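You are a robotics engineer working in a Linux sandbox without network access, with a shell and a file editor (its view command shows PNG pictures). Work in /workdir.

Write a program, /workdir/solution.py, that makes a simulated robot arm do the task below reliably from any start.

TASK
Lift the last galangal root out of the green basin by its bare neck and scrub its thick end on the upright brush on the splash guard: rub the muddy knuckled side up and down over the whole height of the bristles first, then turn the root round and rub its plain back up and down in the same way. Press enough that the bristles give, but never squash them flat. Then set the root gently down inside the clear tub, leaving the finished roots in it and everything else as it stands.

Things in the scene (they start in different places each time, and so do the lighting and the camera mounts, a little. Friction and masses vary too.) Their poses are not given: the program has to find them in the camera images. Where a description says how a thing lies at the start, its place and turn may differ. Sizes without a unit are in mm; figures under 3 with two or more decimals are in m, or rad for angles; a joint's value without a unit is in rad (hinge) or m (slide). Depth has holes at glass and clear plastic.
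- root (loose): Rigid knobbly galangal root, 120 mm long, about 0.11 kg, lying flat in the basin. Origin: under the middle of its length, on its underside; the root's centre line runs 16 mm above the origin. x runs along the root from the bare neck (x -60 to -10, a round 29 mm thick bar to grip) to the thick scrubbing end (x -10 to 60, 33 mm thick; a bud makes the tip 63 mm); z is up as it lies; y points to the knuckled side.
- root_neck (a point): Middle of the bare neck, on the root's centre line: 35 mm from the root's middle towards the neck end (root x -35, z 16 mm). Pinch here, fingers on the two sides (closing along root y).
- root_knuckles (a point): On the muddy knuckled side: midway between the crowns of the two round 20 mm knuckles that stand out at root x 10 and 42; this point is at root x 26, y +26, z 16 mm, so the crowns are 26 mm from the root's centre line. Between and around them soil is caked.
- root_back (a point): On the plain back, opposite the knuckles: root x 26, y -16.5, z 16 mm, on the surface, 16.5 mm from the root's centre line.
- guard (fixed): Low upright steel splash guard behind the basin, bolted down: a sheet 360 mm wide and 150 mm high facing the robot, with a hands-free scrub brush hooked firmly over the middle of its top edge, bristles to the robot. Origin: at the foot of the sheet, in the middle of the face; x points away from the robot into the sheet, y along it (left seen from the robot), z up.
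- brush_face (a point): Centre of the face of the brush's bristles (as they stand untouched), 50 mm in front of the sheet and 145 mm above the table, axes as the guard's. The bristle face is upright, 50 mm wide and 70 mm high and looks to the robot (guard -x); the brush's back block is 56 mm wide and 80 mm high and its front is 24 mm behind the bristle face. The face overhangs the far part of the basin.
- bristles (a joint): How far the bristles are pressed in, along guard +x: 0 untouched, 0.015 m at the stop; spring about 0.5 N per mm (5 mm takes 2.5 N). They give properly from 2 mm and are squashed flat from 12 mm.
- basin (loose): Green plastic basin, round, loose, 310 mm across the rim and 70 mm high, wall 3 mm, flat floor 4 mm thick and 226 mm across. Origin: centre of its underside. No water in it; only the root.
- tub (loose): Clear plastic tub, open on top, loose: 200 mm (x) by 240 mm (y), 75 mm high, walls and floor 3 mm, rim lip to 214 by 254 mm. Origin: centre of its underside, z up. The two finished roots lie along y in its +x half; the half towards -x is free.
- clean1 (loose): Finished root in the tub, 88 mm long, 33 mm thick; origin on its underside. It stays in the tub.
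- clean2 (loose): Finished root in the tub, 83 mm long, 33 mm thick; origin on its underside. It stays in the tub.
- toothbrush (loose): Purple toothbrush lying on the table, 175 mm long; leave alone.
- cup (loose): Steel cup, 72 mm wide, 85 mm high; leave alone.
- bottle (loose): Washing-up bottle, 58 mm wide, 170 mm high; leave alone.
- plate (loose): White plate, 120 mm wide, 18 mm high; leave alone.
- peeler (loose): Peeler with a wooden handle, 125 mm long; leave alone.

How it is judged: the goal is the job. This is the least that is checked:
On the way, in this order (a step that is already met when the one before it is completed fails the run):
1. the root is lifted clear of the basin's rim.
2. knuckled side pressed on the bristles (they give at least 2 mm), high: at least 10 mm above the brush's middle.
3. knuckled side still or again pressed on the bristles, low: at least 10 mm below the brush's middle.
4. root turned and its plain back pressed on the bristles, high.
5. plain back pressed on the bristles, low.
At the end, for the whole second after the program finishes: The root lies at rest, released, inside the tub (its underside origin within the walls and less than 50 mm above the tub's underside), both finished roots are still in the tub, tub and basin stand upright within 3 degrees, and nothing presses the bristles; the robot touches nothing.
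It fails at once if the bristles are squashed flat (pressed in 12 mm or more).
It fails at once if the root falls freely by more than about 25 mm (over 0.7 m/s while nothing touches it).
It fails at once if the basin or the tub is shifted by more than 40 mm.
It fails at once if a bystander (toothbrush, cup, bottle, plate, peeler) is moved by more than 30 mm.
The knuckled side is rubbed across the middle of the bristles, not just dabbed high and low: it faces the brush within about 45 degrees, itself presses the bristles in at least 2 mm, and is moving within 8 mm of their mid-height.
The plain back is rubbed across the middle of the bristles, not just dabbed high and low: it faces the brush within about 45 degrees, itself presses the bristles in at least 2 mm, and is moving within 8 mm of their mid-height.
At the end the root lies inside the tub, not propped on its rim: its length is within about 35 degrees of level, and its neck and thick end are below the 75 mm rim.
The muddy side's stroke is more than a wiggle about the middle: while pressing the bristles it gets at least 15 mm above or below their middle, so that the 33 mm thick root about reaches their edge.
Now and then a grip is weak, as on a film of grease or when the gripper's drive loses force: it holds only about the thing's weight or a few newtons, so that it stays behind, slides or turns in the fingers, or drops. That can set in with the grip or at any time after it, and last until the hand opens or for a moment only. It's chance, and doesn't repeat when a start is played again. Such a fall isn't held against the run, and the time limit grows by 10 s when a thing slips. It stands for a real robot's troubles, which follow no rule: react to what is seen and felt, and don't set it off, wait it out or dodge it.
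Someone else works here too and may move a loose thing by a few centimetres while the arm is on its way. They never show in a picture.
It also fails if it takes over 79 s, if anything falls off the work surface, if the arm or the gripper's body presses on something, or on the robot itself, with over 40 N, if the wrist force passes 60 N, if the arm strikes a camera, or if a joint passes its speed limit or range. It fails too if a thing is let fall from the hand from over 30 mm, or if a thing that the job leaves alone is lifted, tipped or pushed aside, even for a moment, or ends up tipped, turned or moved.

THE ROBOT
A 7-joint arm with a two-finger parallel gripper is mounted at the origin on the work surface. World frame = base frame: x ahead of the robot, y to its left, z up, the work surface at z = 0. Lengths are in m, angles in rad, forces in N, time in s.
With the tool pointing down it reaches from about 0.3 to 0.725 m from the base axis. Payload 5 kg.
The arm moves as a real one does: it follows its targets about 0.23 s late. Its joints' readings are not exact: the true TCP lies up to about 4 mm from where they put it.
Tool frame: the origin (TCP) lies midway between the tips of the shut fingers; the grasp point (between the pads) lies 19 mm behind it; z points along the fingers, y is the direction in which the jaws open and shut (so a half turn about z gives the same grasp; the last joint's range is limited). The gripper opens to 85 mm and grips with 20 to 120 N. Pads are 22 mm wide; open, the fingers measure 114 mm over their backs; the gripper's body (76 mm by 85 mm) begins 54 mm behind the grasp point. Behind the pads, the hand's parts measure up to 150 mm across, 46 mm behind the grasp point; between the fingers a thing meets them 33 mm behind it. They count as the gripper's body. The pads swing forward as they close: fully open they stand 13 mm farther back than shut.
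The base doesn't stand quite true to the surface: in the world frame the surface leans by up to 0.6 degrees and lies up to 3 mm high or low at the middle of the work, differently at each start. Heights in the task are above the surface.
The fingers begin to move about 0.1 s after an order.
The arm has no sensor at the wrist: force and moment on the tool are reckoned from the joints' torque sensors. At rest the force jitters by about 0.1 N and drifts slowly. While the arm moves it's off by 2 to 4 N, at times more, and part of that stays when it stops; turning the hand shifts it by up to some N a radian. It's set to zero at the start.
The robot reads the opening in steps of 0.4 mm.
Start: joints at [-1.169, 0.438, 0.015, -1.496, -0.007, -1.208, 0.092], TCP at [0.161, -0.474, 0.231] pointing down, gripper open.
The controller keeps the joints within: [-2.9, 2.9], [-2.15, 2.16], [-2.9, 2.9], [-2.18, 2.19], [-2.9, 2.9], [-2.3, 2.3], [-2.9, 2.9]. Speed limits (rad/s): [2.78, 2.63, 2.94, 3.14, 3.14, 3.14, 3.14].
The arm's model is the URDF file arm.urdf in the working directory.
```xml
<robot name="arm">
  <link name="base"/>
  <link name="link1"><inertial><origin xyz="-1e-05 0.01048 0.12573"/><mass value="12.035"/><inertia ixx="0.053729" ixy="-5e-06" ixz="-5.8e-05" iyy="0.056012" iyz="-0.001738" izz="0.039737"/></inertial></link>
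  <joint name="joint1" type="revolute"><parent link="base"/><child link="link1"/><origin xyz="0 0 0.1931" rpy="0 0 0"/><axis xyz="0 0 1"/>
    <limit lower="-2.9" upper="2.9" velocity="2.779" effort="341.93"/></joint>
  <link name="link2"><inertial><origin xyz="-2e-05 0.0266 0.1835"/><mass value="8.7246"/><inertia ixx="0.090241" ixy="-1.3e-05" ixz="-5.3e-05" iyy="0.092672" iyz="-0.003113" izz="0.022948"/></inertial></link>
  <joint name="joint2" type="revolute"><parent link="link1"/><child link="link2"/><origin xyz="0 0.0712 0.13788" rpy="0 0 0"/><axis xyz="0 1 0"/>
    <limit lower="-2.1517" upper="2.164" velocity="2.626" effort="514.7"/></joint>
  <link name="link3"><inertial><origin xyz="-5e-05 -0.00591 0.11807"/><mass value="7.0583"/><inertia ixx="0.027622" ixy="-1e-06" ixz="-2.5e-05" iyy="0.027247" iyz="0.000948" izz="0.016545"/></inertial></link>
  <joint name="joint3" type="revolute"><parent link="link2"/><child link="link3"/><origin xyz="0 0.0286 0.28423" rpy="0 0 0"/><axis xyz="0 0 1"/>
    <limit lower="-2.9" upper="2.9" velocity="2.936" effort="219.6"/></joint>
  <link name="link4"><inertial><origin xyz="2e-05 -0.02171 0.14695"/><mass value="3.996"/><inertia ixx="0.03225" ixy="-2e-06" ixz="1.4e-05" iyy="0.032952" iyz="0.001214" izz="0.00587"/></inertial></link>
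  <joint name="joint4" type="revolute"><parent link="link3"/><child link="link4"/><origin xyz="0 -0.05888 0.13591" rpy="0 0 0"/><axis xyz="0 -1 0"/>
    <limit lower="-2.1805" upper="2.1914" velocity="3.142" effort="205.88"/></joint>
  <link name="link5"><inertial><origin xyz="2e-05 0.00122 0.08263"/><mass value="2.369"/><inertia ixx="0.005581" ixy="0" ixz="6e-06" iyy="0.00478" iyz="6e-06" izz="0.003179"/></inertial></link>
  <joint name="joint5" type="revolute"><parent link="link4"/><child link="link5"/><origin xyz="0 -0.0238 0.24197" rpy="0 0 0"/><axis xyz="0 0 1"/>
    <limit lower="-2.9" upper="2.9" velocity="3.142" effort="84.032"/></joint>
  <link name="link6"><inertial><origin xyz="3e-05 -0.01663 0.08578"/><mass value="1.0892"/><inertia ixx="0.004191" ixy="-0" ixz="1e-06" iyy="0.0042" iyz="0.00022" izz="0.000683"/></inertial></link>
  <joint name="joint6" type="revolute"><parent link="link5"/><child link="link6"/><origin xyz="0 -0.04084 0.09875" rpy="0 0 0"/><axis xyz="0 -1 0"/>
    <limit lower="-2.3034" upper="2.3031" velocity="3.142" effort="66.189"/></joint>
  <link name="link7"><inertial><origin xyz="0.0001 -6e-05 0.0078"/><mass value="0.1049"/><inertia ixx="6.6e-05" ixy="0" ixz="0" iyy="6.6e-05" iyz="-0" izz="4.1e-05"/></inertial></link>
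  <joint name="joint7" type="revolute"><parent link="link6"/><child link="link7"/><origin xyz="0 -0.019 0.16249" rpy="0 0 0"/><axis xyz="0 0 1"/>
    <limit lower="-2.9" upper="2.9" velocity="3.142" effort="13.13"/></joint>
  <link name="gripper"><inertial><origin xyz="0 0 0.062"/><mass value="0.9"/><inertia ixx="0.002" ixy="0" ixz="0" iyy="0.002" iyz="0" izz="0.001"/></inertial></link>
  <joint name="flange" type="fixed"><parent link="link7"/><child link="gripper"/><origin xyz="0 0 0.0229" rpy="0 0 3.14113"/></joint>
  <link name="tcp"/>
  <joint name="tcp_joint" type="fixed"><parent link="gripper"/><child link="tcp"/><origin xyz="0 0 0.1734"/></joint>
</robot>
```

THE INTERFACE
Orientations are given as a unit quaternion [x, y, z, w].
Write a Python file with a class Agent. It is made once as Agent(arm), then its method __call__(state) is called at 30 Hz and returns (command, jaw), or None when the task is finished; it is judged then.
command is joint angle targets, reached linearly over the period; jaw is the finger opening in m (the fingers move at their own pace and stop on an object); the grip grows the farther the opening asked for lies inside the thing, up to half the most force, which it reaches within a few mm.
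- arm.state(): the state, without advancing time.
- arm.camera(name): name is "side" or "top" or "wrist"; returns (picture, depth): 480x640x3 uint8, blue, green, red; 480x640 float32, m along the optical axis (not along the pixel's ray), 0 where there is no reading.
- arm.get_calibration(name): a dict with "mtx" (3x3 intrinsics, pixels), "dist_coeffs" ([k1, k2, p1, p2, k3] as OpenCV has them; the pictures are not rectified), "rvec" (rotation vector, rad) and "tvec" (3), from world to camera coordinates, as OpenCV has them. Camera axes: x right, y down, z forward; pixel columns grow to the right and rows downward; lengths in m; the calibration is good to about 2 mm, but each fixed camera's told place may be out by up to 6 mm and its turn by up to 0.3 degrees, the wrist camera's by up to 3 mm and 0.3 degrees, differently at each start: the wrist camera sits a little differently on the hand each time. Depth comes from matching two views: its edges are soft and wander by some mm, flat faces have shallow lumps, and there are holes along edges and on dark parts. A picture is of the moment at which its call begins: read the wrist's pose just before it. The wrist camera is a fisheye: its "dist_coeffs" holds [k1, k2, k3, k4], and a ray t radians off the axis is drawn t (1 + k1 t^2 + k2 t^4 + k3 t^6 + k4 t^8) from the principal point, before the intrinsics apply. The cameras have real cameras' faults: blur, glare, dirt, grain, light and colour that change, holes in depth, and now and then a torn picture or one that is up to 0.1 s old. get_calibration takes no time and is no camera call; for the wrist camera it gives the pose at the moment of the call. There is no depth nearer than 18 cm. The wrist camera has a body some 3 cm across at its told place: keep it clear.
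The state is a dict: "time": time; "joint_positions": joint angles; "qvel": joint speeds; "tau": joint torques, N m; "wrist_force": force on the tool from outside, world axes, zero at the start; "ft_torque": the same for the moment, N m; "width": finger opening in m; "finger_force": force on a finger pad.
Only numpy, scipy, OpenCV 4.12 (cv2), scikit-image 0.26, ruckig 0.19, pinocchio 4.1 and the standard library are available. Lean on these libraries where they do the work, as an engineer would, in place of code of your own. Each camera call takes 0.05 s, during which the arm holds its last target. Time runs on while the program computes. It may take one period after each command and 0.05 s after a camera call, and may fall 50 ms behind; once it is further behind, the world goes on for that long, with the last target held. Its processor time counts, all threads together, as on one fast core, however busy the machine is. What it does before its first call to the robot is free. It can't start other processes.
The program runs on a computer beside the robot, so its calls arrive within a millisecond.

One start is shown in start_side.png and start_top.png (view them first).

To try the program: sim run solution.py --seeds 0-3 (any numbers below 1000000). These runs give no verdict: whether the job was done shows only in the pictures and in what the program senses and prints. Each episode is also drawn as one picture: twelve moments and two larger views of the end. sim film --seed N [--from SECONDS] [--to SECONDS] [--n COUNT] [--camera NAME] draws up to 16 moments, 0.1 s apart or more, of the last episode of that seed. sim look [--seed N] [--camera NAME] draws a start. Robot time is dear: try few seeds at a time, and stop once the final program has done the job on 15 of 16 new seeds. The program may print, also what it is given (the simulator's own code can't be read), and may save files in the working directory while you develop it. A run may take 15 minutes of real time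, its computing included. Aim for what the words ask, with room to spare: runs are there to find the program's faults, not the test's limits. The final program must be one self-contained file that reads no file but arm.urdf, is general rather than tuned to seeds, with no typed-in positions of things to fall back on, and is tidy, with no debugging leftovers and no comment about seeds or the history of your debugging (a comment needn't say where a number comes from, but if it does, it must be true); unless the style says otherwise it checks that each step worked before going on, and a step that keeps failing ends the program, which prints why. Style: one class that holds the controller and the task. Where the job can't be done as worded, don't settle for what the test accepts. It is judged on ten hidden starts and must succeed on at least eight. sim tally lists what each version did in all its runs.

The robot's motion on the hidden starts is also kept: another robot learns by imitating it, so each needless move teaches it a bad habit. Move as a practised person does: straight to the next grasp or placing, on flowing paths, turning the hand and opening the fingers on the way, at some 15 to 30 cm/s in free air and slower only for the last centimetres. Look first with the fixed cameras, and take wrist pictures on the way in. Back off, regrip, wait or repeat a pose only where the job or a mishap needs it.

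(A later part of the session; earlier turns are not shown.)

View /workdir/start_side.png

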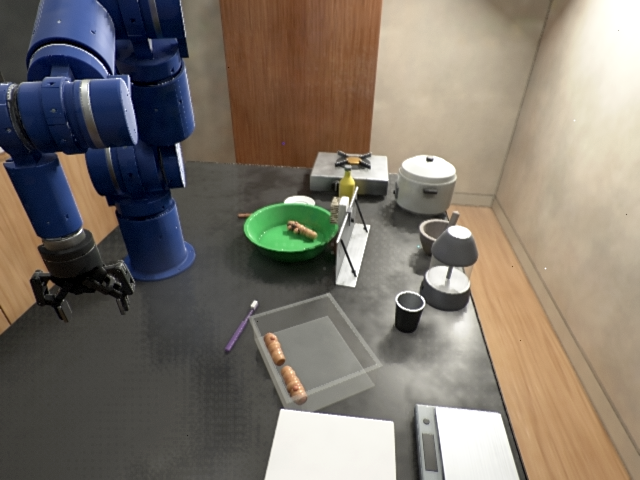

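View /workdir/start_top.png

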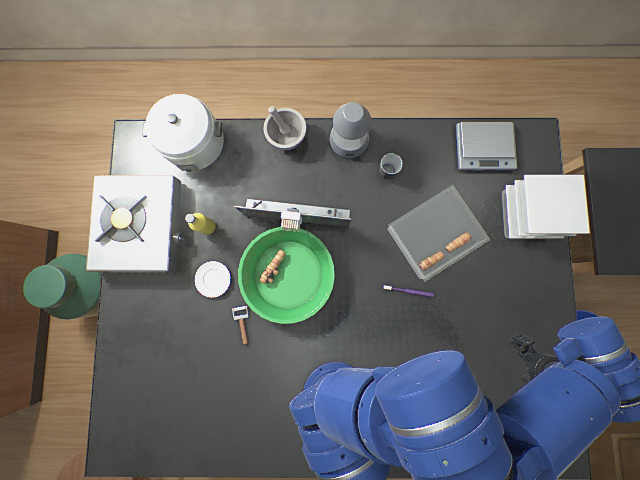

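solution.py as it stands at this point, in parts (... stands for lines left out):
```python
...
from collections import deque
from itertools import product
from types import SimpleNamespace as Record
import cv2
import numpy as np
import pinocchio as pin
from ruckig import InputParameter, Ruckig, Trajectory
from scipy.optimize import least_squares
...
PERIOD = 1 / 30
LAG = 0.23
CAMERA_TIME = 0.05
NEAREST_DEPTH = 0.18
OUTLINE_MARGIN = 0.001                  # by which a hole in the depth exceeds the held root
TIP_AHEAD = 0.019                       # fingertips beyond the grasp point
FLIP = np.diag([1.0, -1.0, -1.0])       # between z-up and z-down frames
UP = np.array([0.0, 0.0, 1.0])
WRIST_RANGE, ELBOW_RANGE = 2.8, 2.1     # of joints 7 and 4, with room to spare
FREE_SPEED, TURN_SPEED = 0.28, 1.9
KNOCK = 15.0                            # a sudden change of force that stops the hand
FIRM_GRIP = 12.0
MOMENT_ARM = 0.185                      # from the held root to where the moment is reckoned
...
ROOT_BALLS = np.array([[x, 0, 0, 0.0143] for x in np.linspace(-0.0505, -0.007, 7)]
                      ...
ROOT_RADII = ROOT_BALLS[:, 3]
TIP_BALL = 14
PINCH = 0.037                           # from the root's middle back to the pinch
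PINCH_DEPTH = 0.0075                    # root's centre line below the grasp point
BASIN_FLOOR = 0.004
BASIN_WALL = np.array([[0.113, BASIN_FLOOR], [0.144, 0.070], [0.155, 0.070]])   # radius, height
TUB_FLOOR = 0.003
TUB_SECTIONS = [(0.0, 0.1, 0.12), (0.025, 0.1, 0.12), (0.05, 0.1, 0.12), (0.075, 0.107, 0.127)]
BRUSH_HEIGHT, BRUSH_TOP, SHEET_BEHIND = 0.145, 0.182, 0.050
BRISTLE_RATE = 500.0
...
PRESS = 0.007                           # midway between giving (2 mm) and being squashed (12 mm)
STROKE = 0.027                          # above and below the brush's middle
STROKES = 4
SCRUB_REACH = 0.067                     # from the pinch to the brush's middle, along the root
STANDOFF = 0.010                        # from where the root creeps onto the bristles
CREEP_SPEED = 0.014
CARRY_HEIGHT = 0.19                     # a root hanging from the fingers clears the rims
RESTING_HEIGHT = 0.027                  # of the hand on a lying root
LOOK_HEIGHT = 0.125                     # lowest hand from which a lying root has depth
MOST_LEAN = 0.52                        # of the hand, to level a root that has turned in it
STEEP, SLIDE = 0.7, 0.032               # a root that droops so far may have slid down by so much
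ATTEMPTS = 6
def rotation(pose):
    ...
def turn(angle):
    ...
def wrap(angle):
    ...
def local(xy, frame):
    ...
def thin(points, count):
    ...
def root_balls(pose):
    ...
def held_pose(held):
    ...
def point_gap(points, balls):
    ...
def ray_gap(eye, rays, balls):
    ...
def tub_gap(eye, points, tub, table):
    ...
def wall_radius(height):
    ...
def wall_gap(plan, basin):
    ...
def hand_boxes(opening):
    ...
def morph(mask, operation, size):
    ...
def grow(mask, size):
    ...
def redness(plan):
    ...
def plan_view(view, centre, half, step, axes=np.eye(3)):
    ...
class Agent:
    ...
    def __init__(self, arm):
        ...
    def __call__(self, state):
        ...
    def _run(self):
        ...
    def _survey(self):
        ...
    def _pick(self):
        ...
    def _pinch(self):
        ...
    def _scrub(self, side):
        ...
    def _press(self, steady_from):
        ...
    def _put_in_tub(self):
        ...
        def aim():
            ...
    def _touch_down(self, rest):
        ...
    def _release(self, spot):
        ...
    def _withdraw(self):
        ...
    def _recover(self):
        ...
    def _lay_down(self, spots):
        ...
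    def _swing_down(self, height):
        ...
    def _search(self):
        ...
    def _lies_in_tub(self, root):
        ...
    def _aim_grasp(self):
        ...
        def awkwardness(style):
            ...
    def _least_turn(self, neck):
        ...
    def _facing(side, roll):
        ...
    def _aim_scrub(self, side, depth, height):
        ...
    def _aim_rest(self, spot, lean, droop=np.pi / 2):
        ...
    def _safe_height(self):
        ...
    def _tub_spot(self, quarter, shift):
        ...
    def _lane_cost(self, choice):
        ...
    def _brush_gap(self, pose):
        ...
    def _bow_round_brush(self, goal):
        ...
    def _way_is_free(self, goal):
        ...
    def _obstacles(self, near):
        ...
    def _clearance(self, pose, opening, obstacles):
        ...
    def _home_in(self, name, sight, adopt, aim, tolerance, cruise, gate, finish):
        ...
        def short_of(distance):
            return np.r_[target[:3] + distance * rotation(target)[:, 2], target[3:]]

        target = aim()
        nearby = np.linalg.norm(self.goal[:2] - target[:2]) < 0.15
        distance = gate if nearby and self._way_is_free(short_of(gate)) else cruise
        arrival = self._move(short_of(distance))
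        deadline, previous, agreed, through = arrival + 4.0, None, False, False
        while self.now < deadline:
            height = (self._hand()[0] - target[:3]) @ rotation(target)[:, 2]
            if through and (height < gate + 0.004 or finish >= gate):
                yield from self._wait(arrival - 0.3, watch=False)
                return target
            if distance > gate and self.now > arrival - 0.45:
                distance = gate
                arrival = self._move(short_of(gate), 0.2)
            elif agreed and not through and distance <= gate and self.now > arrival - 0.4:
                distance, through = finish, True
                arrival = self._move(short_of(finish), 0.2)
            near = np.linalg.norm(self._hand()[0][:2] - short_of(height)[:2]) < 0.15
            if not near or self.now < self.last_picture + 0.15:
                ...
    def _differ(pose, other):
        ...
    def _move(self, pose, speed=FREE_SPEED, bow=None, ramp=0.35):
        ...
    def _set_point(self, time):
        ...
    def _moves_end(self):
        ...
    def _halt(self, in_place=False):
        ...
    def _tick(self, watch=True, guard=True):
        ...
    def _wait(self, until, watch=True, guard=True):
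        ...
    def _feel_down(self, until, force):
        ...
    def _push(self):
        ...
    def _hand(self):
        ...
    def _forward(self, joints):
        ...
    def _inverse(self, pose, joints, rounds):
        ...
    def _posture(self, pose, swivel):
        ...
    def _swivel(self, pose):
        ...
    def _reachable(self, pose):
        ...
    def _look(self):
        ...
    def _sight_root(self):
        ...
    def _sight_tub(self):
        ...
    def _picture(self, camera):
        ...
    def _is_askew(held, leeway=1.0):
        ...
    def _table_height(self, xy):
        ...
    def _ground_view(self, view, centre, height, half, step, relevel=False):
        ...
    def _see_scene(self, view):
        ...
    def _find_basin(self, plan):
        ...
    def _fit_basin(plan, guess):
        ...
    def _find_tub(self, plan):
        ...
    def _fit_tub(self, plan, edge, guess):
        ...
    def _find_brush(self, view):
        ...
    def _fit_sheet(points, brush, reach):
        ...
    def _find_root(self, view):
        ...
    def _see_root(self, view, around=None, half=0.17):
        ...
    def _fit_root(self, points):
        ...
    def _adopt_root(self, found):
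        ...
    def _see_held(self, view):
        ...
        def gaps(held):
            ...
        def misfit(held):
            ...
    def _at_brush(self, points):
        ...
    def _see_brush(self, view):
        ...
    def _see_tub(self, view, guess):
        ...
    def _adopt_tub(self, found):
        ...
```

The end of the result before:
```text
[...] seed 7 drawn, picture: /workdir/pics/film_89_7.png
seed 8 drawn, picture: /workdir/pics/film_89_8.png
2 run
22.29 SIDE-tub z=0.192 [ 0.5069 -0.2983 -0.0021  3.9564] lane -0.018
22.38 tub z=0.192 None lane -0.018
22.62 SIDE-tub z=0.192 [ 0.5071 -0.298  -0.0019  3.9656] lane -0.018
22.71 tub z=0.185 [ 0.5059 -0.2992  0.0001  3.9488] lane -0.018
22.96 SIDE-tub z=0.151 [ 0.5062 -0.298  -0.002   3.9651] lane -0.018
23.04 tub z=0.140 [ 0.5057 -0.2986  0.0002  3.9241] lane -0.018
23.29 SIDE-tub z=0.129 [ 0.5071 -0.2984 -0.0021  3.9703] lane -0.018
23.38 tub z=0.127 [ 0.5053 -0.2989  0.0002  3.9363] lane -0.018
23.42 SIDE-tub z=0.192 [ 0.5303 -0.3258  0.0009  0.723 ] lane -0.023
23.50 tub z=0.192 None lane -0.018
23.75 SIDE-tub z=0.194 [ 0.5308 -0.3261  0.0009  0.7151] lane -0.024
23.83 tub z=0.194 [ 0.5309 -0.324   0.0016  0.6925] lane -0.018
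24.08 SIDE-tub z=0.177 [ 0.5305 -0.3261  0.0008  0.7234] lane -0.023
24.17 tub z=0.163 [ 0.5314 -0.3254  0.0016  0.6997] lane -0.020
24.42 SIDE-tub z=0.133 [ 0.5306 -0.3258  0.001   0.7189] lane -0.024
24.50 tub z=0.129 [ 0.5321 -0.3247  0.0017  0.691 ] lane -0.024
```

```bash
cd /workdir; sed -i 's/self.last_picture + 0.15:/self.last_picture + 0.11:/' solution.py; sed -n 1,80p solution.py; sed -n '155,440p' solution.py
```

```bash
cd /workdir; sed -n '440,800p' solution.py; awk 'length>118{print FILENAME": "FNR": "length}' solution.py; wc -l solution.py
```

```text
"""Scrub a galangal root on an upright brush and lay it in the clear tub.

The top camera lays out the scene; the wrist camera refines each target on the
way in and watches the root in the fingers; the bristles are found by touch.

Frames and units (m, rad, N, s):
  hand   origin at the grasp point, x towards the wrist camera, y along the
         jaws, z back along the fingers. The root is held thick end towards +x,
         where the camera sees it.
  pose   [x, y, z, yaw, pitch, roll] of the hand, or of the root's middle (on
         its centre line). The hand's set-point has the elbow's swivel (joint 3)
         as a seventh number.
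  held   the root in the hand: [distance from the pinch to the root's middle,
         y and z of the pinch, pitch, roll].
  brush  [x, y, yaw] of the bristle face; tub likewise; basin [x, y].
"""
from collections import deque
from itertools import product
from types import SimpleNamespace as Record

import cv2
import numpy as np
import pinocchio as pin
from ruckig import InputParameter, Ruckig, Trajectory
from scipy.optimize import least_squares

cv2.setNumThreads(1)

# Robot
PERIOD = 1 / 30
LAG = 0.23
CAMERA_TIME = 0.05
NEAREST_DEPTH = 0.18
OUTLINE_MARGIN = 0.001                  # by which a hole in the depth exceeds the held root
TIP_AHEAD = 0.019                       # fingertips beyond the grasp point
FLIP = np.diag([1.0, -1.0, -1.0])       # between z-up and z-down frames
UP = np.array([0.0, 0.0, 1.0])
WRIST_RANGE, ELBOW_RANGE = 2.8, 2.1     # of joints 7 and 4, with room to spare
FREE_SPEED, TURN_SPEED = 0.28, 1.9
KNOCK = 15.0                            # a sudden change of force that stops the hand
FIRM_GRIP = 12.0
MOMENT_ARM = 0.185                      # from the held root to where the moment is reckoned

# Things. The root is a chain of balls [x, y, z, radius]: neck, thick end, tip, knuckles, soil.
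ROOT_BALLS = np.array([[x, 0, 0, 0.0143] for x in np.linspace(-0.0505, -0.007, 7)]
                      + [[x, -0.0004, 0, 0.0169] for x in np.linspace(0.002, 0.039, 7)] + [[0.0495, 0, 0, 0.0146]]
                      + [[0.010, 0.016, 0, 0.010], [0.042, 0.016, 0, 0.010],
                         [0.026, 0.010, 0.004, 0.009]])
ROOT_RADII = ROOT_BALLS[:, 3]
TIP_BALL = 14
PINCH = 0.037                           # from the root's middle back to the pinch
PINCH_DEPTH = 0.0075                    # root's centre line below the grasp point
BASIN_FLOOR = 0.004
BASIN_WALL = np.array([[0.113, BASIN_FLOOR], [0.144, 0.070], [0.155, 0.070]])   # radius, height
TUB_FLOOR = 0.003
TUB_SECTIONS = [(0.0, 0.1, 0.12), (0.025, 0.1, 0.12), (0.05, 0.1, 0.12), (0.075, 0.107, 0.127)]
BRUSH_HEIGHT, BRUSH_TOP, SHEET_BEHIND = 0.145, 0.182, 0.050
BRISTLE_RATE = 500.0

# Job
PRESS = 0.007                           # midway between giving (2 mm) and being squashed (12 mm)
STROKE = 0.027                          # above and below the brush's middle
STROKES = 4
SCRUB_REACH = 0.067                     # from the pinch to the brush's middle, along the root
STANDOFF = 0.010                        # from where the root creeps onto the bristles
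CREEP_SPEED = 0.014
CARRY_HEIGHT = 0.19                     # a root hanging from the fingers clears the rims
RESTING_HEIGHT = 0.027                  # of the hand on a lying root
LOOK_HEIGHT = 0.125                     # lowest hand from which a lying root has depth
MOST_LEAN = 0.52                        # of the hand, to level a root that has turned in it
STEEP, SLIDE = 0.7, 0.032               # a root that droops so far may have slid down by so much
ATTEMPTS = 6


def rotation(pose):
    return pin.rpy.rpyToMatrix(float(pose[5]), float(pose[4]), float(pose[3]))


def turn(angle):
    c, s = np.cos(angle), np.sin(angle)

def grow(mask, size):
    return morph(mask, cv2.MORPH_DILATE, size)


def redness(plan):
    return cv2.cvtColor(plan.image, cv2.COLOR_BGR2Lab)[..., 1].astype(np.float32) - 128


def plan_view(view, centre, half, step, axes=np.eye(3)):
    """Resample a picture and its depth onto a square of the plane through centre."""
    middle = int(half / step)
    size = 2 * middle + 1
    eye = axes.T @ (view.eye - centre) / step
    virtual = np.array([[eye[2], 0, middle + eye[0]], [0, -eye[2], middle + eye[1]], [0, 0, 1]])
    lens = cv2.fisheye if view.fisheye else cv2
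    u, v = lens.initUndistortRectifyMap(view.matrix, view.distortion, FLIP @ axes.T @ view.axes,
                                        virtual, (size, size), cv2.CV_32FC1)
    ticks = (np.arange(size) - middle) * step
    grid = centre + ticks[None, :, None] * axes[:, 0] + ticks[:, None, None] * axes[:, 1]
    ray = grid - view.eye
    ahead = ray @ view.axes[:, 2]
    rows, columns = view.depth.shape
    seen = (u > 0) & (u < columns - 1) & (v > 0) & (v < rows - 1) & (ahead > 0)
    depth = cv2.remap(view.depth, u, v, cv2.INTER_NEAREST) * seen
    return Record(image=cv2.remap(view.image, u, v, cv2.INTER_LINEAR), grid=grid, ticks=ticks,
                  step=step, eye=view.eye, seen=seen, depth=depth, valid=depth > 0,
                  points=view.eye + ray * (depth / np.maximum(ahead, 1e-6))[..., None])


class Agent:
    """Controller and task. The task is a generator that yields once per period;
    a step that goes wrong raises RuntimeError, which _run recovers from, or
    LookupError if the root is lost for good."""

    def __init__(self, arm):
        self.arm = arm
        self.model = pin.buildModelFromUrdf("arm.urdf")
        self.data = self.model.createData()
        self.tcp = self.model.getFrameId("tcp")
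        self.task = self._run()

        self.state = self.now = self.joints = self.jaw = None
        self.base = self.goal = None    # set-point before and after the moves under way
        self.moves = []
        self.due = self.lead = 0.0      # time of the last set-point; how far the next runs ahead
        self.last_picture = self.last_firm = self.last_touch = -np.inf
        self.forces = deque(maxlen=30)

        self.table = self.basin = self.brush = self.tub = self.root = self.clutter = None
        self.aligned = False            # top camera's findings shifted to agree with the wrist's
        self.tub_lane = -0.018          # tub x along which the root is laid
        self.grasp_style = None
        self.held = None
        self.slipped = False
        self.sides_left = ["knuckles", "back"]

    def __call__(self, state):
        self.state, self.now = state, state["time"]
        self.forces.append(state["wrist_force"])
        if state["finger_force"] >= FIRM_GRIP:
            self.last_firm = self.now
        if state["finger_force"] > 0.3:
            self.last_touch = self.now
        if self.joints is None:
            self.joints, self.jaw = np.array(state["joint_positions"]), state["width"]
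            position, axes = self._hand()
            self.base = np.r_[position, pin.rpy.matrixToRpy(axes)[::-1], self.joints[2]]
            self.goal = self.base.copy()
        try:
            next(self.task)
        except StopIteration:
            return None
        due, self.lead = self.now + PERIOD + self.lead, 0.0
        span, self.due = np.clip(due - self.due, PERIOD, PERIOD + CAMERA_TIME), due
        step = self._inverse(self._set_point(due), self.joints, 3) - self.joints
        step /= max(1.0, np.max(np.abs(step) / (0.8 * self.model.velocityLimit * span)))
        self.joints = np.clip(self.joints + step, self.model.lowerPositionLimit + 0.03,
                              self.model.upperPositionLimit - 0.03)
        return self.joints.copy(), self.jaw

    # ------------------------------------------------------------------ task

    def _run(self):
        if not (yield from self._survey()):
            print("stopped: the top camera does not show the basin, root, brush and tub")
            return
        for attempt in range(ATTEMPTS):
            try:
                if attempt and (yield from self._recover()):
                    break
                if self.held is None:
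                    yield from self._pick()
                while self.sides_left:
                    yield from self._scrub(self.sides_left[0])
                    self.sides_left.pop(0)
                yield from self._put_in_tub()
                break
            except RuntimeError as mishap:
                print(f"{self.now:.1f} s: {mishap}")
                self._halt()
            except LookupError as dead_end:
                print(f"stopped: {dead_end}")
                return
        else:
            print(f"stopped: {ATTEMPTS} attempts went wrong, for the reasons above")
            return
        print(f"{self.now:.1f} s: the root is scrubbed and lies in the tub")

    def _survey(self):
        """Find everything with the top camera."""
        for _ in range(6):
            if self._see_scene((yield from self._picture("top"))):
                return True
        return False

    def _pick(self):
        """Pinch the neck and lift the root clear of the basin's rim."""
        self.grasp_style = None
        grasp = yield from self._home_in("root", self._sight_root, self._adopt_root, self._aim_grasp, 0.004,
                                         0.2, LOOK_HEIGHT - RESTING_HEIGHT, 0.03)
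        end = self._move(grasp, 0.06, ramp=0.2)
        pushed = yield from self._feel_down(end + 0.1, 8.0)
        if pushed and np.linalg.norm(self._hand()[0] - grasp[:3]) > 0.008:
            raise RuntimeError("the fingers met something on the way down")
        yield from self._pinch()

        position, axes = self._hand()
        middle = axes.T @ (self.root[:3] - position)
        root_axes = axes.T @ rotation(self.root)
        roll, pitch, _ = pin.rpy.matrixToRpy(root_axes)
        along = middle[0] / np.cos(pitch)
        self.held = np.array([along, 0.0, middle[2] + along * np.sin(pitch), pitch, roll])
        self.slipped = self._is_askew(self.held, 0.7)

        lifted = self.goal[:6].copy()
        lifted[:3] += axes[:, 2] * (BRUSH_HEIGHT + STROKE - lifted[2]) / axes[2, 2]
        lifted[:2] -= turn(self.brush[2])[:, 0] * max(0.0, 0.025 - self._brush_gap(lifted))
        self._move(lifted, 0.22)
        while self._set_point(self.now)[2] < 0.085:
            yield from self._tick()
        if self.slipped:
            yield from self._wait(self._moves_end())
            raise RuntimeError("the root could only be taken askew")

    def _pinch(self):
        """Close on the neck; a grip that stays weak is taken afresh."""
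        opening = self.jaw
        for _ in range(3):
            self.jaw, deadline = 0.0, self.now + 0.8
            while self.now < deadline and self.state["finger_force"] < 2 * FIRM_GRIP:
                yield from self._tick()
            if not 0.022 < self.state["width"] < 0.036:
                raise RuntimeError("the fingers did not close on the neck")
            if self.state["finger_force"] >= FIRM_GRIP:
                return
            print(f"{self.now:.1f} s: the grip is weak, taking it again")
            self.jaw = opening
            yield from self._wait(self.now + 0.4)
        raise RuntimeError("the grip stays weak")

    def _scrub(self, side):
        """Turn one side to the brush, press it in and rub over the bristles' height."""
        ready = self._aim_scrub(side, -2 * STANDOFF, STROKE)
        end = self._move(ready, bow=self._bow_round_brush(ready))
        yield from self._wait(end + 0.05)
        self._see_brush((yield from self._look()))
        end = self._move(self._aim_scrub(side, -STANDOFF, STROKE), 0.04, ramp=0.15)
        yield from self._wait(self.now + 0.15)
        self._see_brush((yield from self._look()))      # the first picture may have been an old one
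        poised = self._aim_scrub(side, -STANDOFF, STROKE)
        if self._differ(poised, self.goal) > 0.002:
            end = max(end, self._move(poised, 0.04, ramp=0.15))
        yield from self._wait(end - 0.1, watch=False)
        yield from self._press(end + LAG)

        for stroke in range(STROKES):
            goal = self.goal[:6].copy()
            goal[2] += 2 * STROKE * (1 if stroke % 2 else -1)
            yield from self._wait(self._move(goal, 0.09, ramp=0.18) - 0.06)

        # The push that vanishes on leaving shows that the bristles were still pressed.
        away = self.goal[:6].copy()
        away[:2] -= turn(self.brush[2])[:, 0] * (PRESS + 0.04)
        self._move(away, 0.1, ramp=0.15)
        pushes, leaving = [], self.now
        while self.now < leaving + LAG + 0.23:
            pushes.append(self._push())
            yield from self._tick(watch=False)
        if np.mean(pushes[:6]) - np.mean(pushes[-2:]) < 0.8:
            raise RuntimeError(f"the {side} lost touch with the bristles")

    def _press(self, steady_from):
        """Creep onto the bristles until they have given by PRESS. The force reading has
        an unknown offset, so the first touch is found as the knee of its rise; where that
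        about agrees with the face as seen, the two are averaged."""
        normal = turn(self.brush[2])[:, 0]
        seen = self.goal[:2] @ normal + STANDOFF
        limit = seen + STANDOFF + PRESS
        target, places, pushes = limit, [], []
        while True:
            shift = np.clip(target - self.goal[:2] @ normal, -CREEP_SPEED * PERIOD, CREEP_SPEED * PERIOD)
            self.base[:2] += shift * normal
            self.goal[:2] += shift * normal
            yield from self._tick(watch=False)
            place = self._hand()[0][:2] @ normal
            if self.now > steady_from:
                places.append(place)
                pushes.append(self._push())
            if len(places) > 3:
                near = np.array(places) > place - 0.014
                knees = place - np.arange(0, 0.012, 0.00025)
                ramps = BRISTLE_RATE * np.maximum(0, np.array(places)[near] - knees[:, None])
                knee = knees[np.argmin(np.var(np.array(pushes)[near] - ramps, axis=1))]
                face = knee + np.clip(seen - knee, -0.003, 0.003) / 2
                target = min(face + PRESS, limit)
                if place - face > PRESS - 0.0015:
                    return
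            if place > limit - 0.001:
                raise RuntimeError("the bristles were not felt where the brush was seen")

    def _put_in_tub(self):
        """Carry the root over, lay it in the tub's free half and check that it lies there."""
        quarter, shift = min(product((-1, 1), (0.0, -0.025, 0.025)), key=self._lane_cost)
        cruise = max(CARRY_HEIGHT, self._safe_height()) - RESTING_HEIGHT
        gate = cruise if self.slipped else LOOK_HEIGHT - RESTING_HEIGHT

        def aim():
            if self.slipped:
                return self._aim_rest(self._tub_spot(quarter, shift), 0.0, 0.0)
            return self._aim_rest(self._tub_spot(quarter, shift), -self.held[3])

        rest = yield from self._home_in("tub", self._sight_tub, self._adopt_tub, aim, 0.008,
                                        cruise, gate, gate if self.slipped else 0.010)
        spot = self._tub_spot(quarter, shift)
        if self.slipped:
            yield from self._lay_down([spot])
        else:
            yield from self._touch_down(rest)
        yield from self._release(spot)
        if not self._lies_in_tub((yield from self._search())):
            raise RuntimeError("the root does not lie in the tub")

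    def _touch_down(self, rest):
        """Lower the root the last millimetres onto the floor, stopping at once if it is felt."""
        end = self._move(rest - np.r_[0.0005 * UP, 0, 0, 0], 0.02, ramp=0.2)
        yield from self._feel_down(max(end, self._moves_end()) + LAG + 0.1, 4.0)
        if self._hand()[0][2] > rest[2] + 0.02:
            self.slipped = True
            raise RuntimeError("the root touched down too early")

    def _release(self, spot):
        """Let go of the root at spot and rise to where the camera can check it."""
        self.held, self.root = None, np.r_[spot[:2], spot[2] + 0.016, spot[3], 0, 0]
        self.jaw, deadline = 0.05, self.now + 0.8
        while self.now < deadline and self.state["finger_force"] > 1.0:
            yield from self._tick(guard=False)
        yield from self._withdraw()

    def _withdraw(self):
        """Back out along the fingers, coming upright on the way where there is room."""
        start, back = self.goal[:6].copy(), rotation(self.goal)[:, 2]
        rise = max(0.0, LOOK_HEIGHT + 0.015 - start[2])
        upright = np.r_[start[:3] + rise * UP, start[3], 0, 0]
        end = self._move(start + np.r_[back * rise / back[2], 0, 0, 0], 0.2)
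        if back[2] < 0.999:
            yield from self._wait(self.now + 0.4, guard=False)
            if not self._way_is_free(upright):
                yield from self._wait(end - 0.3, guard=False)
                upright[:2] = self.goal[:2]
            end = self._move(upright)
        yield from self._wait(end, guard=False)

    # -------------------------------------------------------------- recovery

    def _recover(self):
        """Get back to a state from which the job can go on; True if it turns out to be done."""
        yield from self._wait(self.now + 0.1, watch=False, guard=False)
        if self.held is not None:
            self.slipped = True
            clear = self.goal[:6].copy()
            clear[2] = max(clear[2], self._safe_height())
            clear[:2] -= turn(self.brush[2])[:, 0] * max(0.0, 0.04 - self._brush_gap(clear))
            yield from self._wait(self._move(clear, 0.2), guard=False)
            yield from self._look()
            if not self.sides_left:
```

```text
            if not self.sides_left:
                return False
            # The thick end is best laid sideways, as it is held for scrubbing.
            sideways = sorted(self.brush[2] + np.array([-0.5, 0.5]) * np.pi,
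                              key=lambda yaw: abs(yaw - clear[3]))
            floor = self._table_height(self.basin) + BASIN_FLOOR
            spot = yield from self._lay_down([np.r_[self.basin, floor, yaw] for yaw in sideways])
            yield from self._release(spot)
        else:
            self.jaw = 0.055
            yield from self._wait(self.now + 0.2, guard=False)
            yield from self._withdraw()
        root = yield from self._search()
        return not self.sides_left and self._lies_in_tub(root)

    def _lay_down(self, spots):
        """Put down a root that has turned in the fingers. Leaning the hand levels it
        in part; then its tip is set on the floor and the neck is swung down about it."""
        level = -np.clip(self.held[3], -0.35, MOST_LEAN)
        for share, spot in product((1.0, 0.6, 0.3, 0.0), spots):
            lean = share * level
            rest = self._aim_rest(spot, lean, 0.0)
            if self._reachable(rest) and self._clearance(rest, 0.05, self._obstacles(rest)) > 0.004:
                break
        above = self._aim_rest(spot, lean) + np.r_[0.055 * UP, 0, 0, 0]
        above[2] = max(above[2], self._table_height(spot[:2]) + 0.15)
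        end = self._move(np.r_[above[:2], max(above[2], self.goal[2]), above[3:]], 0.2)
        yield from self._wait(end - 0.4)
        yield from self._wait(self._move(above, 0.15) + LAG)
        yield from self._look()

        touch = self._aim_rest(spot, lean)
        doubt = SLIDE if self.held[3] > STEEP else 0.012
        yield from self._wait(self._move(touch + np.r_[doubt * UP, 0, 0, 0], 0.1), watch=False)
        yield from self._feel_down(self._move(touch, 0.015, ramp=0.15) + LAG, 2.5)
        yield from self._swing_down(self._aim_rest(spot, lean, 0.0)[2] + 0.002)
        return spot

    def _swing_down(self, height):
        """With the root's tip on the floor, bring the hand down to a height on an arc about it."""
        if self.goal[2] - height < 0.006:
            return
        self.jaw, deadline = self.state["width"] - 0.001, self.now + 1.0
        while self.now < deadline and self.state["finger_force"] > 2 * FIRM_GRIP:
            self.jaw += 0.0001      # ease the grip, so that the root can pivot
            yield from self._tick(watch=False, guard=False)
        backward = np.r_[-turn(self.goal[3])[:, 0], 0]
        for _ in range(3):
            drop = self.goal[2] - height
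            lever = max(drop, self.held[0] + ROOT_BALLS[TIP_BALL, 0])
            droop = np.arcsin(drop / lever)
            chord = lever * (1 - np.cos(droop)) * backward - drop * UP
            bow = 1.3 * lever * (1 - np.cos(droop / 2)) * (np.cos(droop / 2) * backward + np.sin(droop / 2) * UP)
            end = self._move(self.goal[:6] + np.r_[chord, 0, 0, 0], 0.08, bow=bow, ramp=0.2)
            if not (yield from self._feel_down(end + LAG, 15.0)) or self.goal[2] - height < 0.015:
                return
            self._move(self.goal[:6] + np.r_[0.008 * backward + 0.002 * UP, 0, 0, 0], 0.05)
            yield from self._wait(self.now + 0.5, watch=False, guard=False)
        raise RuntimeError("the root will not lie down")

    def _search(self):
        """Find the loose root with the wrist camera: from here, then from above the likely places."""
        places = [self.root[:2]] + sorted([self.basin, self.tub[:2], (self.basin + self.tub[:2]) / 2],
                                          key=lambda place: np.linalg.norm(place - self.root[:2]))
        for _ in range(6):
            for _ in range(3):
                found = self._see_root((yield from self._look()), self._hand()[0][:2], 0.22)
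                if found.pose is not None and np.linalg.norm(self._set_point(self.now)[:3] - self._hand()[0]) < 0.04:
                    self._adopt_root(found)
                    return self.root
                yield from self._wait(self.now + 0.1)
            if found.glimpse is None and not places:
                break
            place = found.glimpse if found.glimpse is not None else places.pop(0)
            over = place - 0.03 * turn(self.goal[3])[:, 0]
            over *= np.clip(np.linalg.norm(over), 0.38, 0.69) / np.linalg.norm(over)
            yield from self._wait(self._move(np.r_[over, 0.225, self.goal[3], 0, 0]) + 0.1)
        raise LookupError("the root is nowhere in full view")

    def _lies_in_tub(self, root):
        balls = root_balls(root)
        inside = (np.abs(local(balls[:, :2], self.tub)) < [0.1, 0.12]).all()
        return inside and abs(root[4]) < 0.5 and balls[:, 2].max() - self._table_height(self.tub[:2]) < 0.062

    # -------------------------------------------------------------- planning

    def _aim_grasp(self):
        """The hand's pose on the neck: upright unless the basin or the brush is in the way."""
        neck = self.root[:3] - PINCH * rotation(self.root)[:, 0]
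        yaw = self.goal[3] + wrap(self.root[3] - self.goal[3])
        if self.grasp_style is None or not self._reachable(np.r_[neck, yaw, 0, 0]):
            yaw = self._least_turn(neck)
        askew = np.arctan(np.tan(self.root[5]))
        obstacles = self._obstacles(neck)

        def awkwardness(style):
            pitch, roll, aside, higher, opening = style
            return (2 * abs(pitch - self.root[4]) + 0.5 * abs(pitch) + abs(roll) + 0.5 * abs(roll - askew)
                    + 20 * abs(aside) + 40 * higher + 8 * (0.055 - opening))

        styles = sorted(product((0, -0.11, 0.11, -0.25, 0.25, -0.4, 0.4), (0, -0.18, 0.18, -0.36, 0.36),
                                (0, -0.005, 0.005), (0, 0.005), (0.055, 0.044)), key=awkwardness)
        best = (-np.inf, None, None)
        for style in [styles[0], self.grasp_style or styles[0]] + styles[1:]:
            pitch, roll, aside, higher, opening = style
            pose = np.r_[neck, yaw, pitch, roll]
            pose[:3] += rotation(pose) @ [0, aside, PINCH_DEPTH + higher]
            room = self._clearance(pose, opening, obstacles) - 0.002 * awkwardness(style)
            if room > best[0] and self._reachable(pose):
                best = (room, pose, style)
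                if room > (0.001 if style == self.grasp_style else 0.003):
                    break
        if best[0] < -0.008:
            raise LookupError("the root lies where the hand cannot get at it")
        _, pose, self.grasp_style = best
        self.jaw = self.grasp_style[4]
        return pose

    def _least_turn(self, neck):
        """Of the yaws that match the root's, the one with the least turning before and after the grasp."""
        onward = self.goal[3]
        if self.sides_left:
            onward = self.brush[2] - self._facing(self.sides_left[0], self.root[5]) * np.pi / 2
        bearing = np.arctan2(neck[1], neck[0])
        nearest = bearing + wrap(self.root[3] - bearing)
        yaws = sorted((yaw for yaw in nearest + 2 * np.pi * np.arange(-1, 2) if abs(yaw - bearing) < 3.5),
                      key=lambda yaw: abs(yaw - self.goal[3]) + abs(yaw - onward))
        return next((yaw for yaw in yaws if self._reachable(np.r_[neck, yaw, 0, 0])), nearest)

    @staticmethod
    def _facing(side, roll):
        """+1 if that side of a root rolled so far lies towards the hand's +y, else -1."""
        return np.sign(np.cos(roll)) * (1 if side == "knuckles" else -1)

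    def _aim_scrub(self, side, depth, height):
        """The hand's pose with a side of the thick end that deep in the bristles and that high."""
        facing = self._facing(side, self.held[4])
        balls = root_balls(held_pose(self.held))
        reach = np.where(ROOT_BALLS[:, 0] > 0, facing * balls[:, 1] + ROOT_RADII, -1)
        contact = balls[reach > reach.max() - 0.001].mean(0)
        along = max(SCRUB_REACH, self.held[0] + SCRUB_REACH - PINCH)
        xy = self.brush[:2] + turn(self.brush[2]) @ [depth - reach.max(), facing * along]
        z = self._table_height(self.brush[:2]) + BRUSH_HEIGHT + height - contact[2]
        return np.r_[xy, z, self.brush[2] - facing * np.pi / 2, 0, 0]

    def _aim_rest(self, spot, lean, droop=np.pi / 2):
        """The leaning hand's pose with the root on the floor, drooping no more than droop, its tip
        where that of a root lying level at spot [x, y, floor, yaw] would be."""
        held = self.held.copy()
        held[3] = min(held[3], droop - lean)
        pose = np.array([0, 0, 0, spot[3], lean, 0.0])
        axes = rotation(pose)
        balls = root_balls(held_pose(held)) @ axes.T
        fingertips = -TIP_AHEAD * np.cos(lean) - 0.011 * abs(np.sin(lean)) - 0.003
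        pose[:2] = spot[:2] + ROOT_BALLS[TIP_BALL, 0] * turn(spot[3])[:, 0] - balls[TIP_BALL, :2]
        pose[2] = spot[2] - min((balls[:, 2] - ROOT_RADII).min(), fingertips)
        return pose

    def _safe_height(self):
        """The hand's height at which the root, however it hangs, passes over the rims."""
        hang = (ROOT_RADII - root_balls(held_pose(self.held))[:, 2]).max()
        return max(0.15, 0.085 + hang + SLIDE * (self.held[3] > STEEP))

    def _tub_spot(self, quarter, shift):
        """A place for the root along the tub's free half, thick end towards tub +y or -y."""
        shift += quarter * (0.015 if self.slipped else 0.008)     # room for the hand behind the neck
        xy = self.tub[:2] + turn(self.tub[2]) @ [self.tub_lane, shift]
        bearing = np.arctan2(xy[1], xy[0])
        yaw = bearing + wrap(self.tub[2] + quarter * np.pi / 2 - bearing)
        return np.r_[xy, self._table_height(xy) + TUB_FLOOR, yaw]

    def _lane_cost(self, choice):
        """Prefer little turning, the middle of the tub, and an arm that is not stretched."""
        pose = self._aim_rest(self._tub_spot(*choice), 0.0, 0.0)
        wrist = abs(pose[3] - np.arctan2(pose[1], pose[0]))
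        return (abs(pose[3] - self.goal[3]) + 10 * abs(choice[1]) + 20 * max(0.0, wrist - WRIST_RANGE)
                + 100 * max(0.0, np.linalg.norm(pose[:2]) - 0.68))

    def _brush_gap(self, pose):
        """The room between the plane of the bristles and the fingers with the root."""
        parts = np.vstack([root_balls(held_pose(self.held)), [[0, -0.02, 0], [0, 0.02, 0]]])
        x, y = local((pose[:3] + parts @ rotation(pose).T)[:, :2], self.brush).T
        beside = np.maximum(0.0, np.abs(y) - 0.045)
        return (np.minimum(beside, 0.2) - x - np.r_[ROOT_RADII, 0.015, 0.015]).min()

    def _bow_round_brush(self, goal):
        """How far a move must bow towards the robot for the turning root to miss the brush."""
        start, normal = self.goal[:6], np.r_[turn(self.brush[2])[:, 0], 0]
        margin = min(0.025, self._brush_gap(start), self._brush_gap(goal)) - 0.002
        bow = max((margin - self._brush_gap(start + share * (goal - start))) / np.sin(np.pi * share)
                  for share in np.linspace(0.08, 0.92, 15))
        return -normal * max(0.0, bow)

    def _way_is_free(self, goal):
        """Whether the open hand can go straight to a pose."""
        poses = np.linspace(self.goal[:6], goal, 9)[1:]
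        return all(self._clearance(pose, 0.055, self._obstacles(pose)) > 0.01 for pose in poses)

    def _obstacles(self, near):
        """Points on the things around a place, the root and the finished roots aside."""
        angle, radius = np.meshgrid(np.linspace(0, 2 * np.pi, 120), np.linspace(*BASIN_WALL[::2, 0], 18))
        height = np.interp(radius, *BASIN_WALL.T)
        basin = np.c_[(radius * np.cos(angle)).ravel() + self.basin[0],
                      (radius * np.sin(angle)).ravel() + self.basin[1], height.ravel()]
        brush = np.mgrid[0:0.061:0.015, -0.028:0.029:0.008, 0.105:0.186:0.01].reshape(3, -1).T
        sheet = np.mgrid[SHEET_BEHIND:SHEET_BEHIND + 0.001, -0.18:0.181:0.01, 0.03:0.151:0.02].reshape(3, -1).T
        tub = np.mgrid[-0.098:0.099:0.007, -0.119:0.12:0.007, 0.015:0.076:0.02].reshape(3, -1).T
        tub = tub[(np.abs(tub[:, :2]) > [0.097, 0.118]).any(1)]
        parts = [basin, self.clutter]
        for part, frame in ((brush, self.brush), (sheet, self.brush), (tub, self.tub)):
            parts.append(np.c_[frame[:2] + part[:, :2] @ turn(frame[2]).T, part[:, 2]])
        points = np.vstack(parts)
        points = points[np.linalg.norm(points[:, :2] - near[:2], axis=1) < 0.07 + points[:, 2]]
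        return points + self._table_height(near[:2]) * UP

    def _clearance(self, pose, opening, obstacles):
        """The least room around the hand at a pose and on its way there along the fingers."""
        axes, boxes = rotation(pose), hand_boxes(opening)
        x, y, z = ((obstacles - pose[:3]) @ axes).T[..., None]
        gaps = np.maximum(np.maximum(np.abs(x - boxes[:, 0]) - boxes[:, 1], np.abs(y) - boxes[:, 2]),
                          boxes[:, 3] - z)
        fingertip = pose[2] + axes[2, 2] * boxes[0, 3] - np.abs(axes[2, :2]) @ boxes[0, 1:3]
        return min(gaps.min(initial=1.0), fingertip - self._table_height(pose[:2]) - BASIN_FLOOR + 0.002)

    # ---------------------------------------------------------------- motion

    def _home_in(self, name, sight, adopt, aim, tolerance, cruise, gate, finish):
        """Fly to `cruise` short of the pose aim() and come down along the fingers to `finish`
        short of it, correcting by wrist pictures. The hand passes `gate` only once two pictures
        in a row agree, since a picture may be old or torn and the thing may have been moved."""
        def short_of(distance):
            return np.r_[target[:3] + distance * rotation(target)[:, 2], target[3:]]

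        target = aim()
        nearby = np.linalg.norm(self.goal[:2] - target[:2]) < 0.15
        distance = gate if nearby and self._way_is_free(short_of(gate)) else cruise
        arrival = self._move(short_of(distance))
        deadline, previous, agreed, through = arrival + 4.0, None, False, False
        while self.now < deadline:
            height = (self._hand()[0] - target[:3]) @ rotation(target)[:, 2]
            if through and (height < gate + 0.004 or finish >= gate):
                yield from self._wait(arrival - 0.3, watch=False)
                return target
            if distance > gate and self.now > arrival - 0.45:
                distance = gate
                arrival = self._move(short_of(gate), 0.2)
            elif agreed and not through and distance <= gate and self.now > arrival - 0.4:
                distance, through = finish, True
                arrival = self._move(short_of(finish), 0.2)
            near = np.linalg.norm(self._hand()[0][:2] - short_of(height)[:2]) < 0.15
            if not near or self.now < self.last_picture + 0.11:
                yield from self._tick(watch=not near)
                continue
            found = yield from sight()
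            if found.pose is None:
                continue
            agreed = (previous is not None and self._differ(found.pose, previous) < tolerance
                      and abs(found.pose[2] - previous[2]) < 0.002)
            previous = found.pose
            if through and np.linalg.norm(found.pose[:2] - adopted[:2]) > 2 * tolerance:
                self._halt()
                distance, through, agreed, deadline = gate, False, False, self.now + 4.0
                arrival = self._move(short_of(gate), 0.2)
            elif agreed and not through:
                adopt(found)
                adopted, former, target = found.pose, target, aim()
                end = self._move(short_of(distance))
                if self._differ(target, former) > 0.012:
                    arrival, deadline = max(arrival, end + 0.1), max(deadline, end + 2.0)
        raise RuntimeError(f"the wrist camera did not get a steady view of the {name}")

    @staticmethod
    def _differ(pose, other):
        return max(np.linalg.norm(pose[:3] - other[:3]), 0.07 * abs(wrap(pose[3] - other[3])))

    def _move(self, pose, speed=FREE_SPEED, bow=None, ramp=0.35):
        """Start a move to a pose and return when it ends. It adds to the moves under
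        way, so that overlapping moves flow into each other. A bow bends it sideways."""
        goal = np.r_[pose, self._swivel(pose)]
        change = goal - self.goal
        if bow is None:
            midway = self.goal[:2] + change[:2] / 2
            radius = np.linalg.norm(midway)
            far = np.linalg.norm(change[:2]) > 0.3
            bow = np.r_[midway / radius * max(0.0, 0.37 - radius) * far, 0]
        length = np.hypot(np.linalg.norm(change[:3]), 2.5 * np.linalg.norm(bow))
        extent = max(length / speed, np.abs(change[3:] * [1, 2.5, 2.5, 2]).max() / TURN_SPEED, 1e-4)
        limits = InputParameter(1)
        limits.current_position, limits.target_position = [0.0], [extent]
        limits.max_velocity, limits.max_acceleration, limits.max_jerk = [1.0], [1 / ramp], [3 / ramp ** 2]
        profile = Trajectory(1)
        Ruckig(1).calculate(limits, profile)
        self.moves.append(Record(start=self.now, end=self.now + profile.duration, profile=profile,
                                 extent=extent, change=change, bow=np.r_[bow, np.zeros(4)]))
        self.goal = goal
        return self.moves[-1].end

    def _set_point(self, time):
        self.base = self.base + sum(move.change for move in self.moves if move.end <= self.now)
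        self.moves = [move for move in self.moves if move.end > self.now]
        pose = self.base.copy()
        for move in self.moves:
            share = move.profile.at_time(min(time, move.end) - move.start)[0][0] / move.extent
            pose += share * move.change + np.sin(np.pi * share) * move.bow
        return pose

    def _moves_end(self):
        return max([self.now] + [move.end for move in self.moves])

    def _halt(self, in_place=False):
        """Drop the moves under way; in_place also takes back what the arm has yet to follow."""
        self.base = self._set_point(self.now)
        if in_place:
            self.base[:3] = self._hand()[0]
        self.goal, self.moves = self.base.copy(), []

    def _tick(self, watch=True, guard=True):
        """Let a period pass, minding the force on the hand and the root in it."""
        if watch and self.held is not None and self.now > self.last_picture + 0.3:
            yield from self._look()
        yield
        if guard and np.linalg.norm(self.forces[-1] - np.median(self.forces, axis=0)) > KNOCK:
            self._halt(in_place=True)
            raise RuntimeError("the hand ran into something")
        if self.held is not None:
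            if self.state["width"] < 0.012 or self.now > self.last_touch + 0.25:
                self.held, self.root = None, np.r_[self._hand()[0], self.goal[3], 0, 0]
                raise RuntimeError("the root slipped out of the fingers")
            if watch and not self.slipped and self.now > self.last_firm + 0.3:
                self.slipped = True
                raise RuntimeError("the grip has gone weak")

    def _wait(self, until, watch=True, guard=True):
        while self.now < until:
            yield from self._tick(watch, guard)

    def _feel_down(self, until, force):
        """Wait, but stop the hand and return True as soon as it is pushed up."""
        unloaded = np.median(self.forces, axis=0)[2]
        while self.now < until:
            if self.forces[-1][2] - unloaded > force:
                self._halt(in_place=True)
                return True
            yield from self._tick(watch=False, guard=False)
        return False

    def _push(self):
        """The bristles' push on the root, plus a drifting offset. The moment is the steadier sign."""
        normal, sideways = turn(self.brush[2]).T
        return (0.7 * self.state["ft_torque"][:2] @ sideways / MOMENT_ARM
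                - 0.3 * self.state["wrist_force"][:2] @ normal)

    # ------------------------------------------------------------ kinematics

    def _hand(self):
        """The hand's position and axes as the joints read."""
        return self._forward(np.array(self.state["joint_positions"]))

    def _forward(self, joints):
        pin.framesForwardKinematics(self.model, self.data, joints)
        tool = self.data.oMf[self.tcp]
solution.py: 1113: 120
1188 solution.py
```

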